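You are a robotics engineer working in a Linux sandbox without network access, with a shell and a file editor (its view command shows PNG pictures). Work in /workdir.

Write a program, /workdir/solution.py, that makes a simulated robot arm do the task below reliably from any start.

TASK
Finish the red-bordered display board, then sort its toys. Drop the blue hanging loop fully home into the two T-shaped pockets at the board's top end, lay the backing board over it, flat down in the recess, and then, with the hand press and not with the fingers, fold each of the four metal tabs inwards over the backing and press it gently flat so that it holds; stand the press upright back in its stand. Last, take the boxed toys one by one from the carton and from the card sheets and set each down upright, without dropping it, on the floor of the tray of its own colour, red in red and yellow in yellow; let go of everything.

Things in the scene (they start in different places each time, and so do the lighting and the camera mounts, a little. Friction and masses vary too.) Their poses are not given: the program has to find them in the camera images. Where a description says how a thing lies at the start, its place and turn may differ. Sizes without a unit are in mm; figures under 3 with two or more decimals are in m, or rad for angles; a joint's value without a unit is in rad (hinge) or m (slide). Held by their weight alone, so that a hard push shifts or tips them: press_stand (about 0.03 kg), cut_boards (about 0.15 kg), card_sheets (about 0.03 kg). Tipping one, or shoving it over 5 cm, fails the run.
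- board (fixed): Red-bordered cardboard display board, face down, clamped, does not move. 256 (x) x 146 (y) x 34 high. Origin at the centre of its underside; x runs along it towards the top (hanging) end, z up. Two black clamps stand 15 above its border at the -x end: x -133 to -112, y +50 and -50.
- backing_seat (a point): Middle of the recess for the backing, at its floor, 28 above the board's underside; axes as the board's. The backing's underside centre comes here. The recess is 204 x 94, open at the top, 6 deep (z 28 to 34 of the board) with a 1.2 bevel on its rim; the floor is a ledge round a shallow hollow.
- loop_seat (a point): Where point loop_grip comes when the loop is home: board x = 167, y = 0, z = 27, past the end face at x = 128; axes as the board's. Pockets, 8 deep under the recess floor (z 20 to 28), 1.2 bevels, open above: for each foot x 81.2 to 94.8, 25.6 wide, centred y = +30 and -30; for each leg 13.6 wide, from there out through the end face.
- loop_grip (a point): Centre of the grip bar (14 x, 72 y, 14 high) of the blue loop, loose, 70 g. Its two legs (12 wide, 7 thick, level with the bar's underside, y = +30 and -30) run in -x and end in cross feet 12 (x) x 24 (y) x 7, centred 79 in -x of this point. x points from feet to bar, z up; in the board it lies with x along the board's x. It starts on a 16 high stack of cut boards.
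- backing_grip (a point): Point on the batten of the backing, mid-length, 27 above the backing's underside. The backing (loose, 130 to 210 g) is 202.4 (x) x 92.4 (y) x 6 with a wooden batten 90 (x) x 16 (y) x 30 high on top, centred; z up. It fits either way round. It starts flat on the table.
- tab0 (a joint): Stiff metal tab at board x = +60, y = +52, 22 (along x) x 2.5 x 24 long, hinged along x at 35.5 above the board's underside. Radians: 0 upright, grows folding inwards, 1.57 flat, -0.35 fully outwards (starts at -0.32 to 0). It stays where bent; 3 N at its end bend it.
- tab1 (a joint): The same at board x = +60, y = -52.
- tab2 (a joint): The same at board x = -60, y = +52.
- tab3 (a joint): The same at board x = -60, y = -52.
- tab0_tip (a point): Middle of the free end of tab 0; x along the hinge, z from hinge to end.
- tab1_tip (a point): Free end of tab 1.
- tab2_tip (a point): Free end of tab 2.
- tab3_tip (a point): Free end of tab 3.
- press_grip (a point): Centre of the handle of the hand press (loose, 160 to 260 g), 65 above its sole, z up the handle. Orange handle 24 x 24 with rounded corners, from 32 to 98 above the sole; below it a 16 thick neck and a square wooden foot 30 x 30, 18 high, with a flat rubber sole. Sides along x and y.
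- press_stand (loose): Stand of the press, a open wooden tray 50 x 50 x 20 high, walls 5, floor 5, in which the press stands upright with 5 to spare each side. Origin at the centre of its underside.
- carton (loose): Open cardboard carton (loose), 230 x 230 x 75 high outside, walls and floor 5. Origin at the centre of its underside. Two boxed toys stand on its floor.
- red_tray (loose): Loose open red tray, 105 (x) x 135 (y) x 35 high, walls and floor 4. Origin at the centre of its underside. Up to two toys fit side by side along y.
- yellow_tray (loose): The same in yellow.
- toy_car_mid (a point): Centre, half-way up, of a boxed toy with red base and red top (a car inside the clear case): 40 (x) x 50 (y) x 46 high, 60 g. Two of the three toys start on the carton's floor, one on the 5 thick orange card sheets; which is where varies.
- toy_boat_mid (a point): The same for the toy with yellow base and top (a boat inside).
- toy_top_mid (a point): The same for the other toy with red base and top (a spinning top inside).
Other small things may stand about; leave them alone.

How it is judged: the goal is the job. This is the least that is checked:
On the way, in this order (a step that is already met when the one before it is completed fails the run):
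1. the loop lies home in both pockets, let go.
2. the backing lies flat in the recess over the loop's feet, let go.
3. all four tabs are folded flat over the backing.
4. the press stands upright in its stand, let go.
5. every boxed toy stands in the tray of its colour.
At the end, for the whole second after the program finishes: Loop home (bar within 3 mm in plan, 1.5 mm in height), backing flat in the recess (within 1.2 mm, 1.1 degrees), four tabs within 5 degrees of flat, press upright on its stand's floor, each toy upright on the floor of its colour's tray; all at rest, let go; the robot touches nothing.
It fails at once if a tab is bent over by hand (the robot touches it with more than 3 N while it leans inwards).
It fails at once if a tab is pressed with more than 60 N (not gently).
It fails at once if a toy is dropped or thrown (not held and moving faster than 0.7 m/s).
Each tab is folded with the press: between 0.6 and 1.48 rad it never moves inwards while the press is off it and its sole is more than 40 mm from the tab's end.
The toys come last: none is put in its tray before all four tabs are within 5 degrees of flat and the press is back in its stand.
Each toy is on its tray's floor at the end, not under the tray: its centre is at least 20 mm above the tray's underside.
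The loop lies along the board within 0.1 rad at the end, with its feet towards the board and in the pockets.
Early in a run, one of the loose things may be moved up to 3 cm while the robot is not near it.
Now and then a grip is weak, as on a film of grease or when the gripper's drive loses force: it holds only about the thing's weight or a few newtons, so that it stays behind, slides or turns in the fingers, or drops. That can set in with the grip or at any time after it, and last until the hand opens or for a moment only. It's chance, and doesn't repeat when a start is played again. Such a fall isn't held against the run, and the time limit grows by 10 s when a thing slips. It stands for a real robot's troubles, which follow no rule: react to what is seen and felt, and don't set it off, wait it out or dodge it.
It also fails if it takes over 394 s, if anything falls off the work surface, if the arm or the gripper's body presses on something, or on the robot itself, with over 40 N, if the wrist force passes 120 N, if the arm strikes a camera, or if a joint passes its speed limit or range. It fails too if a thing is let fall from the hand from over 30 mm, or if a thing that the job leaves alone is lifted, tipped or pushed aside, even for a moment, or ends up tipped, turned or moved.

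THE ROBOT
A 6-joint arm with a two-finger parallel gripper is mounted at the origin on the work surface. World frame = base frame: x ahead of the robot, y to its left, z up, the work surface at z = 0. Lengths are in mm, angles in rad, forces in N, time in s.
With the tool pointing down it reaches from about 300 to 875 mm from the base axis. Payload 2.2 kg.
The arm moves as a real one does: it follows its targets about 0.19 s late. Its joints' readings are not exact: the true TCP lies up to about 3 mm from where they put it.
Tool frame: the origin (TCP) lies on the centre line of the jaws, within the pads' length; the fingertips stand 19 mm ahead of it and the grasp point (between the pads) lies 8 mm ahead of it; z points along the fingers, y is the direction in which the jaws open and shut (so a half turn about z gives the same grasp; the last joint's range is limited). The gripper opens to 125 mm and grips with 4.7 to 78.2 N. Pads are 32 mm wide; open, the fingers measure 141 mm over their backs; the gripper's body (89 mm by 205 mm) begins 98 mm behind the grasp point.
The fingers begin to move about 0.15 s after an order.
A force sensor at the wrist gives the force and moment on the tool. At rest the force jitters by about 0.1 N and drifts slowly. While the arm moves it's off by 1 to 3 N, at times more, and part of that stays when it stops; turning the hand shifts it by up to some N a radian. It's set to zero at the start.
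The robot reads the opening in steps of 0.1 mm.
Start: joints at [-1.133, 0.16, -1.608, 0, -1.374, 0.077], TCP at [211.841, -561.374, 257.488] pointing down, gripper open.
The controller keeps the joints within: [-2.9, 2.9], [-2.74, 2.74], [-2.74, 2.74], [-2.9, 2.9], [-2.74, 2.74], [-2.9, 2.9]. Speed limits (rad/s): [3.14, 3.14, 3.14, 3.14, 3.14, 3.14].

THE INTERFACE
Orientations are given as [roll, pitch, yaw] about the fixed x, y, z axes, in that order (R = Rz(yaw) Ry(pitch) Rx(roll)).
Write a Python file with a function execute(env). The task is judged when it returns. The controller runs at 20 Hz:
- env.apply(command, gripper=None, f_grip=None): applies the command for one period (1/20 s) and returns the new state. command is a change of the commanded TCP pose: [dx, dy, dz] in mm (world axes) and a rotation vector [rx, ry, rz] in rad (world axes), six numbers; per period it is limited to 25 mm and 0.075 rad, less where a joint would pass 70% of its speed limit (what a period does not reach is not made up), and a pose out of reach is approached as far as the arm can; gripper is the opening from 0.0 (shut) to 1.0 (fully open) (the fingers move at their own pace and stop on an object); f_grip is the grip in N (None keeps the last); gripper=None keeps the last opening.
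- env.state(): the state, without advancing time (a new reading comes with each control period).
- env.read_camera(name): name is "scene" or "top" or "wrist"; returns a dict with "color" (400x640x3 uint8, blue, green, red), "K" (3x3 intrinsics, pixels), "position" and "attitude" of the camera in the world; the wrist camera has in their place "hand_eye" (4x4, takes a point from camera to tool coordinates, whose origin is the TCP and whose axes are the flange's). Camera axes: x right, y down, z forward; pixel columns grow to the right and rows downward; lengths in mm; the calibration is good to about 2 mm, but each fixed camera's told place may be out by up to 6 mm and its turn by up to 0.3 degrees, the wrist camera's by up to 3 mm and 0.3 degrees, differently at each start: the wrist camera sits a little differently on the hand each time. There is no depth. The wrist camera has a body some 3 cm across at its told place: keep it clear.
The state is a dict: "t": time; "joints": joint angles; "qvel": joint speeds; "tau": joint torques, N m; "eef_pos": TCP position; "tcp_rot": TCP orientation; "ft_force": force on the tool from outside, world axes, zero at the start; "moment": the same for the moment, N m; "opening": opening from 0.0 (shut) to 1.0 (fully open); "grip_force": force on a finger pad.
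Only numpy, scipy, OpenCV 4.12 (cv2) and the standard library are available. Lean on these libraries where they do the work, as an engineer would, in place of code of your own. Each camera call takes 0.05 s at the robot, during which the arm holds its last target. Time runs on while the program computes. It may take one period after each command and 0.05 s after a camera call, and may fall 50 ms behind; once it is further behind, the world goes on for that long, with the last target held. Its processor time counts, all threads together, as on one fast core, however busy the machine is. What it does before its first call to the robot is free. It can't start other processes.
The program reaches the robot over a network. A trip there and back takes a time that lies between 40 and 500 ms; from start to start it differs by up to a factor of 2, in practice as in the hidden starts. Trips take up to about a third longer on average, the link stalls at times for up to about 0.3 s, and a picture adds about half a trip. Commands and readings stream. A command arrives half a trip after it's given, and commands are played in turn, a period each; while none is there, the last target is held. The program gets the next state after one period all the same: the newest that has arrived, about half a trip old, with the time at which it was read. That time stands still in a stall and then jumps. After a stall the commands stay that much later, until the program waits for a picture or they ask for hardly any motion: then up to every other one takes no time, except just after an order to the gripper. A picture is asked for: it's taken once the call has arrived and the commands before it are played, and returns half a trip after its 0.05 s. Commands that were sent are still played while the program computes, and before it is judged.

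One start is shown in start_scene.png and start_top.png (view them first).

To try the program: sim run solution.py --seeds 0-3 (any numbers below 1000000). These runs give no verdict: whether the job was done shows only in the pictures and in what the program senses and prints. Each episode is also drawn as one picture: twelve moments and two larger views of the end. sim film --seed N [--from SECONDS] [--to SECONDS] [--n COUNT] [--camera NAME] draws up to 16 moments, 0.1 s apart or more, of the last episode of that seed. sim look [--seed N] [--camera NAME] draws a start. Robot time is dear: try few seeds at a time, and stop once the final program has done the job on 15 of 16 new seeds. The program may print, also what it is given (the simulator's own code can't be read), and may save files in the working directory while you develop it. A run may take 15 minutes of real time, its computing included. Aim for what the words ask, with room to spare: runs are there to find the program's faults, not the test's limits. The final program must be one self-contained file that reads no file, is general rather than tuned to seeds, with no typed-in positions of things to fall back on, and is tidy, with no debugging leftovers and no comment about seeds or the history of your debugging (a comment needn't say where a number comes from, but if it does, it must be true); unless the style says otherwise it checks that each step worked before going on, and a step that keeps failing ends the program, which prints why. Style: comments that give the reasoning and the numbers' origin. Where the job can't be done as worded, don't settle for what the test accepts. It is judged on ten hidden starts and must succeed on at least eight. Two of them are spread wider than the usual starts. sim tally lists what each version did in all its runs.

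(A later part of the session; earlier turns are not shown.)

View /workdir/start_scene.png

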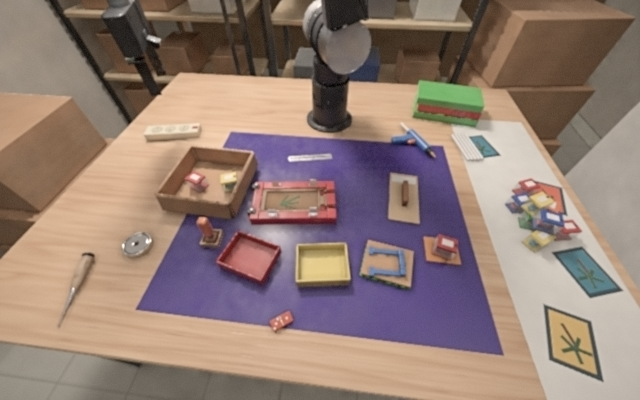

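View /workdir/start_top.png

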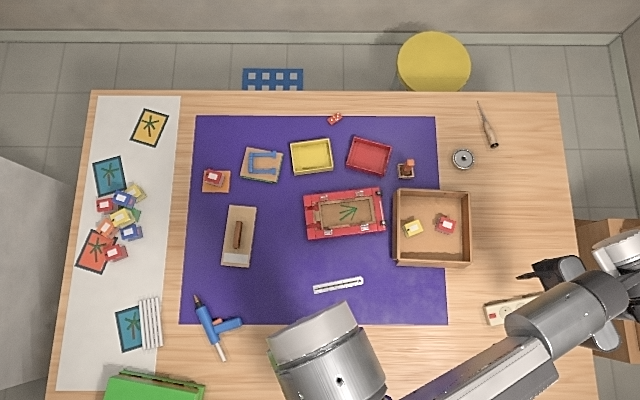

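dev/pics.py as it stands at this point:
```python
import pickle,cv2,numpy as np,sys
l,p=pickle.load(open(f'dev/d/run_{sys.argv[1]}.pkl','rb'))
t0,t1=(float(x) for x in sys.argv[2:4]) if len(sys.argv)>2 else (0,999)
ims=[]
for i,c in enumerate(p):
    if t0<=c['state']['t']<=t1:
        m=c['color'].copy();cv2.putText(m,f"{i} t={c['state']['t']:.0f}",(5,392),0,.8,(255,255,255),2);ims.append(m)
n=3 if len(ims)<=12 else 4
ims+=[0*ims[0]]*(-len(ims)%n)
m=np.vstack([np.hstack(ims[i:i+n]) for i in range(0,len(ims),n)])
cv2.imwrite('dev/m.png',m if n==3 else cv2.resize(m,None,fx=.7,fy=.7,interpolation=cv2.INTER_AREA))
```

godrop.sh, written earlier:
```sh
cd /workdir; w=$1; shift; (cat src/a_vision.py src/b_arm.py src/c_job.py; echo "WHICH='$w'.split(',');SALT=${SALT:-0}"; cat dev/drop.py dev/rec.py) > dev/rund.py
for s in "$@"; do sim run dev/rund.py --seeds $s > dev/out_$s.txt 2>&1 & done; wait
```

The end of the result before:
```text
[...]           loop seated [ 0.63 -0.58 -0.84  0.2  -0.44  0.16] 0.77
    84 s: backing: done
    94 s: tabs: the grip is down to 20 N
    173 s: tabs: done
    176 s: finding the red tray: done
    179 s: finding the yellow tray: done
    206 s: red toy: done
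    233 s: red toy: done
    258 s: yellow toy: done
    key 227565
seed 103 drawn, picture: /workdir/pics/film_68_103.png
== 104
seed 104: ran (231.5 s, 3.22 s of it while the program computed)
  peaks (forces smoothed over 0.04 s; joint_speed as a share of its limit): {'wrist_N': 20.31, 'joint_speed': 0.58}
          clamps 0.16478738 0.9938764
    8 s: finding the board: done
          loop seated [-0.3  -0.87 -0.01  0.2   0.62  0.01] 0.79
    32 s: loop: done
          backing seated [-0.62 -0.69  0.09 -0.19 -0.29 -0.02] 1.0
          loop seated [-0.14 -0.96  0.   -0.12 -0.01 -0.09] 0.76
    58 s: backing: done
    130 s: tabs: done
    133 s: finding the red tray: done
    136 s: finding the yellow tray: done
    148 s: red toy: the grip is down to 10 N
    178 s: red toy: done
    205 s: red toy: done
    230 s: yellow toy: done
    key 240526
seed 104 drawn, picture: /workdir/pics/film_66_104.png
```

```bash
cd /workdir; sh dev/godrop.sh "backing,press,red toy,yellow toy" 4 13 21 105; for s in 4 13 21 105; do echo == $s; cut -c1-150 dev/out_$s.txt | grep  "^    [0-9G]\|peaks\|seed\|lead\|FORCED\|  fit\|    press \[\|set down\|key\|Error\|line"; done
```

```text
== 4
seed 4: stopped at 394.01 s: out of time (394.01 s, 12.79 s of it while the program computed)
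  peaks (forces smoothed over 0.04 s; joint_speed as a share of its limit): {'wrist_N': 32.84, 'joint_speed': 0.6}
    9 s: finding the board: done
          loop set down -0.42 [-3.21  0.48 14.58]
    33 s: loop: done
       FORCED DROP [532.08 -22.86 102.82]
    49 s: backing: the fingers have closed on nothing
          lead [539.74 -31.76  34.  ]
             fit 0 [531.15 -30.95  27.87   0.02  -0.04  83.01] 1.31 0.94
    70 s: backing: done
       FORCED DROP [ 619.97 -157.44  163.  ]
    85 s: tabs: the fingers have closed on nothing
          lead [ 531.49 -120.41   19.65]
             press [ 595.73 -152.9    63.85 -180.     77.37  -30.63] [-0.84  0.5  -0.22] 1.0
          press set down 22.8 [-1.51  0.23  7.45]
          press set down 5.78 [-0.99 -1.83  5.81]
          press set down -0.1 [-1.31  0.38  6.01]
    212 s: tabs: done
    214 s: finding the red tray: done
    217 s: finding the yellow tray: done
       FORCED DROP [ 651.72 -185.58  152.32]
    232 s: red toy: the fingers have closed on nothing
          lead [ 704.92 -121.65    2.  ]
             fit 0 [ 705.26 -105.83    3.76   -0.      0.     83.91] 0.69 0.54
             fit 1 [ 690.02 -121.73   -4.62   -0.     -0.    164.67] 0.77 0.48
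             fit 2 [ 691.54 -116.22  -14.86    0.     -0.    165.08] 0.79 0.46
             fit 3 [ 703.58 -162.47   -1.67  -16.87   -3.9   173.49] 0.76 0.62
    258 s: red toy: the fingers closed to 4 mm, not 40
          lead [ 681.28 -122.83    2.  ]
             fit 0 [ 685.1  -113.03   27.02   -0.      0.     83.05] 0.63 0.57
             fit 1 [ 680.6  -122.13    2.96    0.      0.    -10.43] 0.78 0.9
             fit 2 [ 681.63 -117.8    -6.34   -0.      0.    -10.25] 0.79 0.89
             fit 3 [ 685.48 -171.9    -9.71   -0.     -0.    173.4 ] 0.8 0.54
          red toy set down 6.92 [0.18 1.45 9.29]
          red toy set down 6.78 [-1.15 -1.25  6.4 ]
          red toy set down -3.0 None
    334 s: red toy: done
       FORCED DROP [ 661.12 -101.83  125.7 ]
    349 s: red toy: the fingers have closed on nothing
          lead [660.66 -98.94  34.  ]
             fit 0 [656.36 -99.38   4.22  -0.01   0.   167.66] 1.11 0.98
             fit 1 [655.27 -88.83   6.92   0.     0.01 167.58] 0.57 0.47
             fit 2 [656.15 -87.46  -0.7    0.     0.01 166.85] 0.63 0.47
             fit 3 [691.92 -83.9   -6.52   0.     0.    85.27] 0.83 0.54
    369 s: red toy: done
       FORCED DROP [614.06 229.19 125.15]
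    385 s: yellow toy: the fingers have closed on nothing
          lead [622.98 208.13   2.  ]
    key 207998
seed 4 drawn, picture: /workdir/pics/film_73_4.png
== 13
seed 13: ran (360.85 s, 11.55 s of it while the program computed)
  peaks (forces smoothed over 0.04 s; joint_speed as a share of its limit): {'wrist_N': 55.39, 'joint_speed': 0.54}
    9 s: finding the board: done
          loop set down -0.51 [-2.94  0.01 14.39]
    34 s: loop: done
       FORCED DROP [499.68  20.26 104.85]
    51 s: backing: the fingers have closed on nothing
          lead [510.29   7.71  34.  ]
             fit 0 [506.89   5.66  38.14   0.02  -0.01  89.23] 1.17 0.81
          backing set down 5.9 [ 0.42 -0.15  5.24]
    94 s: loop: done
          backing set down -3.0 None
    124 s: backing: done
       FORCED DROP [ 627.1  -170.29  163.  ]
    139 s: tabs: the fingers have closed on nothing
          lead [602.86 -78.32  58.58]
             press [ 638.61 -120.34   14.46    0.     67.94  130.11] [-0.6   0.71  0.38] 1.07
          press set down 12.34 [-1.45  0.77  5.74]
          press set down 11.15 [-0.63 -1.54  5.55]
          press set down -1.97 [-0.91  1.07  5.2 ]
    268 s: tabs: done
    271 s: finding the red tray: done
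    274 s: finding the yellow tray: done
       FORCED DROP [ 455.26 -231.23  124.92]
    289 s: red toy: the fingers have closed on nothing
          lead [ 510.29 -227.62    2.  ]
             fit 0 [ 504.05 -231.6    -0.89    4.49    8.89  104.06] 0.6 0.42
             fit 1 [ 508.85 -228.98    2.23   -0.     -0.     11.5 ] 1.1 0.94
             fit 2 [ 507.86 -223.98   -7.73   -0.     -0.     11.44] 1.03 0.93
    305 s: red toy: the fingers met something on the way to the red toy
          lead [ 510.8  -228.52    2.  ]
             fit 0 [ 509.08 -217.48   -7.79  -11.05   -6.85   99.56] 0.6 0.43
             fit 1 [ 508.83 -228.82    2.26    0.     -0.     11.31] 1.09 0.95
             fit 2 [ 507.8  -223.72   -7.81   -0.     -0.     11.28] 1.02 0.93
    323 s: red toy: the fingers met something on the way to the red toy
          lead [ 510.76 -228.27    2.  ]
             fit 0 [ 492.06 -225.37    0.94   18.21   -2.22  102.04] 0.6 0.4
             fit 1 [ 508.9  -228.92    2.43    0.     -0.     11.27] 1.09 0.95
             fit 2 [ 507.91 -223.97   -7.54    0.     -0.     11.23] 1.03 0.93
    340 s: red toy: the fingers met something on the way to the red toy
          lead [ 510.82 -228.35    2.  ]
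             fit 0 [ 504.73 -230.47   -4.45    1.86    8.3   103.99] 0.6 0.43
             fit 1 [ 508.87 -228.7     2.45    0.     -0.     11.35] 1.09 0.95
             fit 2 [ 507.87 -223.74   -7.58    0.     -0.     11.37] 1.02 0.94
    358 s: red toy: the fingers met something on the way to the red toy
    Giving up: red toy failed 5 times; the last time, the fingers met something on the way to the red toy.
    key 241229
seed 13 drawn, picture: /workdir/pics/film_71_13.png
== 21
seed 21: ran (273.57 s, 6.15 s of it while the program computed)
  peaks (forces smoothed over 0.04 s; joint_speed as a share of its limit): {'wrist_N': 27.35, 'joint_speed': 0.53}
    9 s: finding the board: done
          loop set down 0.38 [-3.36 -0.37 14.34]
    33 s: loop: done
    43 s: backing: the grip is down to 4 N
       FORCED DROP [514.16  86.25 106.77]
    62 s: backing: the fingers have closed on nothing
          lead [530.64  71.01  34.  ]
             fit 0 [535.07  68.65  30.92  -0.    -0.1   83.07] 1.23 0.91
          backing set down 3.96 [-0.02 -0.28  6.6 ]
    103 s: loop: done
          backing set down 0.41 [-3.81  0.47 14.62]
    129 s: backing: done
       FORCED DROP [599.53 -97.37 163.  ]
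    144 s: tabs: the fingers have closed on nothing
          lead [642.     7.29  10.2 ]
             press [ 635.46  -57.86   32.61 -180.     76.87  -97.  ] [ 0.12  0.97 -0.23] 1.02
          press set down 39.12 [-1.03  4.76  2.55]
          press set down 12.46 [-1.08 -1.27  5.77]
          press set down -0.36 [-0.73  0.8   6.18]
    266 s: tabs: done
    269 s: finding the red tray: the red tray is not where it was thought to be
    270 s: finding the red tray: the red tray is not where it was thought to be
    270 s: finding the red tray: the red tray is not where it was thought to be
    271 s: finding the red tray: the red tray is not where it was thought to be
    272 s: finding the red tray: the red tray is not where it was thought to be
    Giving up: finding the red tray failed 5 times; the last time, the red tray is not where it was thought to be.
    key 238781
seed 21 drawn, picture: /workdir/pics/film_70_21.png
== 105
seed 105: stopped at 394.01 s: out of time (394.01 s, 12.98 s of it while the program computed)
  peaks (forces smoothed over 0.04 s; joint_speed as a share of its limit): {'wrist_N': 36.08, 'joint_speed': 0.51}
    9 s: finding the board: done
          loop set down -0.35 [-3.49  0.7  14.48]
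    34 s: loop: done
       FORCED DROP [527.79 -19.56  99.31]
    50 s: backing: the fingers have closed on nothing
          lead [524.12 -19.59  34.  ]
             fit 0 [528.7  -16.74  31.73   0.01  -0.03 -89.2 ] 1.2 0.84
          backing set down 0.23 [-4.07  5.56 13.9 ]
    90 s: backing: done
       FORCED DROP [611.17 -72.6  163.  ]
    106 s: tabs: the fingers have closed on nothing
          lead [708.31  -9.56  19.51]
             press [646.31 -24.07  22.81   0.    72.11   8.72] [0.94 0.14 0.31] 0.87
          press set down 14.41 [-1.34  1.6   6.22]
          press set down 12.51 [-0.35 -2.23  5.9 ]
          press set down -1.5 [-0.86  0.33  5.38]
    229 s: tabs: done
    232 s: finding the red tray: done
    235 s: finding the yellow tray: done
       FORCED DROP [ 689.11 -108.18   88.32]
    250 s: red toy: the fingers have closed on nothing
          lead [ 694.19 -103.28   18.  ]
             fit 0 [ 693.08 -102.73    6.82   -0.      0.     -7.52] 1.12 0.68
             fit 1 [688.46 -98.83   2.98   0.    -0.01 172.58] 0.57 0.56
             fit 2 [689.14 -93.93  -6.95   0.    -0.   172.66] 0.64 0.56
             fit 3 [719.67 -99.01  -2.43  -0.    -0.    -2.77] 0.77 0.64
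    273 s: red toy: done
       FORCED DROP [ 687.53 -167.04  109.35]
    289 s: red toy: the fingers have closed on nothing
          lead [ 676.42 -156.51   18.  ]
             fit 0 [ 673.69 -155.46    2.54   -0.      0.01  173.41] 1.09 0.91
             fit 1 [ 675.99 -145.63   14.96    0.      0.     11.1 ] 0.55 0.52
             fit 2 [ 675.76 -152.79    4.94    0.      0.     -6.44] 0.59 0.6
             fit 3 [ 714.91 -185.98  -13.75    0.     -0.     88.25] 0.8 0.47
    309 s: red toy: done
       FORCED DROP [651.15 164.42 124.61]
    325 s: yellow toy: the fingers have closed on nothing
          lead [724.09 139.84   2.  ]
             fit 0 [723.44 133.1   -9.21   0.     0.   112.5 ] 0.52 0.33
             fit 1 [724.53 139.26  -2.46   0.     0.    22.41] 1.1 0.83
             fit 2 [726.48 134.55 -12.42   0.     0.    22.49] 0.9 0.79
    349 s: yellow toy: the fingers met something on the way to the yellow toy
          lead [723.92 139.43   2.  ]
             fit 0 [735.9  148.59   6.65 -25.07  -6.12 110.41] 0.53 0.44
             fit 1 [724.47 139.01  -2.76   0.     0.01  22.39] 1.1 0.81
             fit 2 [726.39 134.35 -12.75   0.     0.    22.47] 0.93 0.78
          yellow toy set down 6.68 [-1.84  0.35  8.49]
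    key 212909
seed 105 drawn, picture: /workdir/pics/film_72_105.png
```

View /workdir/pics/film_70_21.png

```bash
cd /workdir; grep "tray" dev/out_21.txt | head -5;  python3 dev/pics.py 241229 280 320
```

View /workdir/dev/m.png

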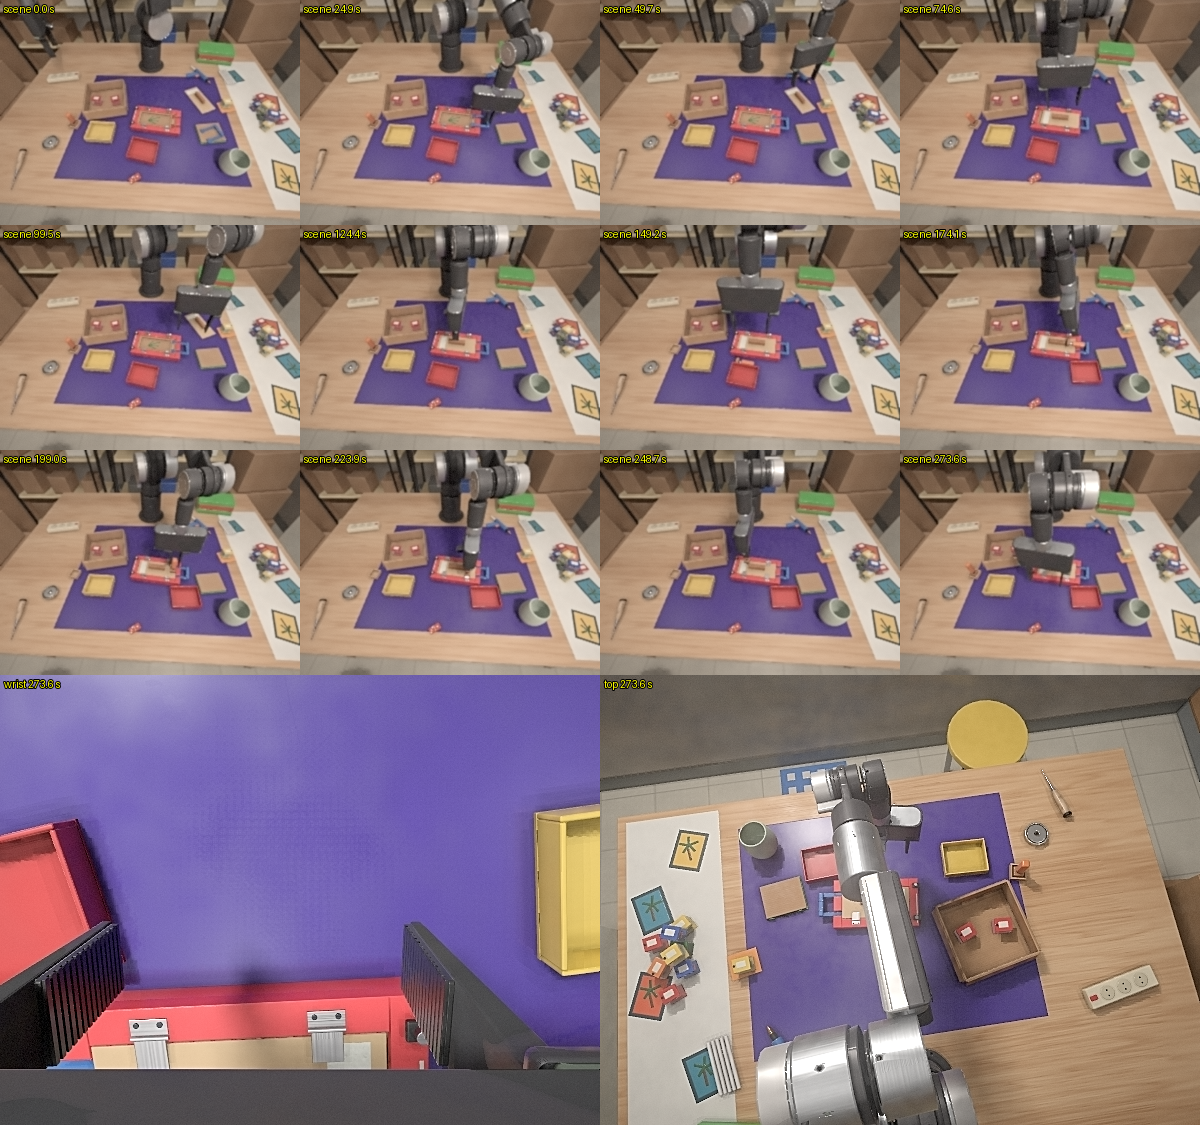

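```text
          red tray spot [713.    -5.76   0.     0.     0.   170.  ] 0.86
          yellow tray spot [ 620. -235.    0.    0.    0.    0.] 0.74
          red tray measure [659.68  -3.39   0.04   0.    -0.   124.9 ] 0.02 0.0
    269 s: finding the red tray: the red tray is not where it was thought to be
          red tray measure [663.54  -5.28  -0.01  -0.     0.   120.06] 0.02 0.08
```

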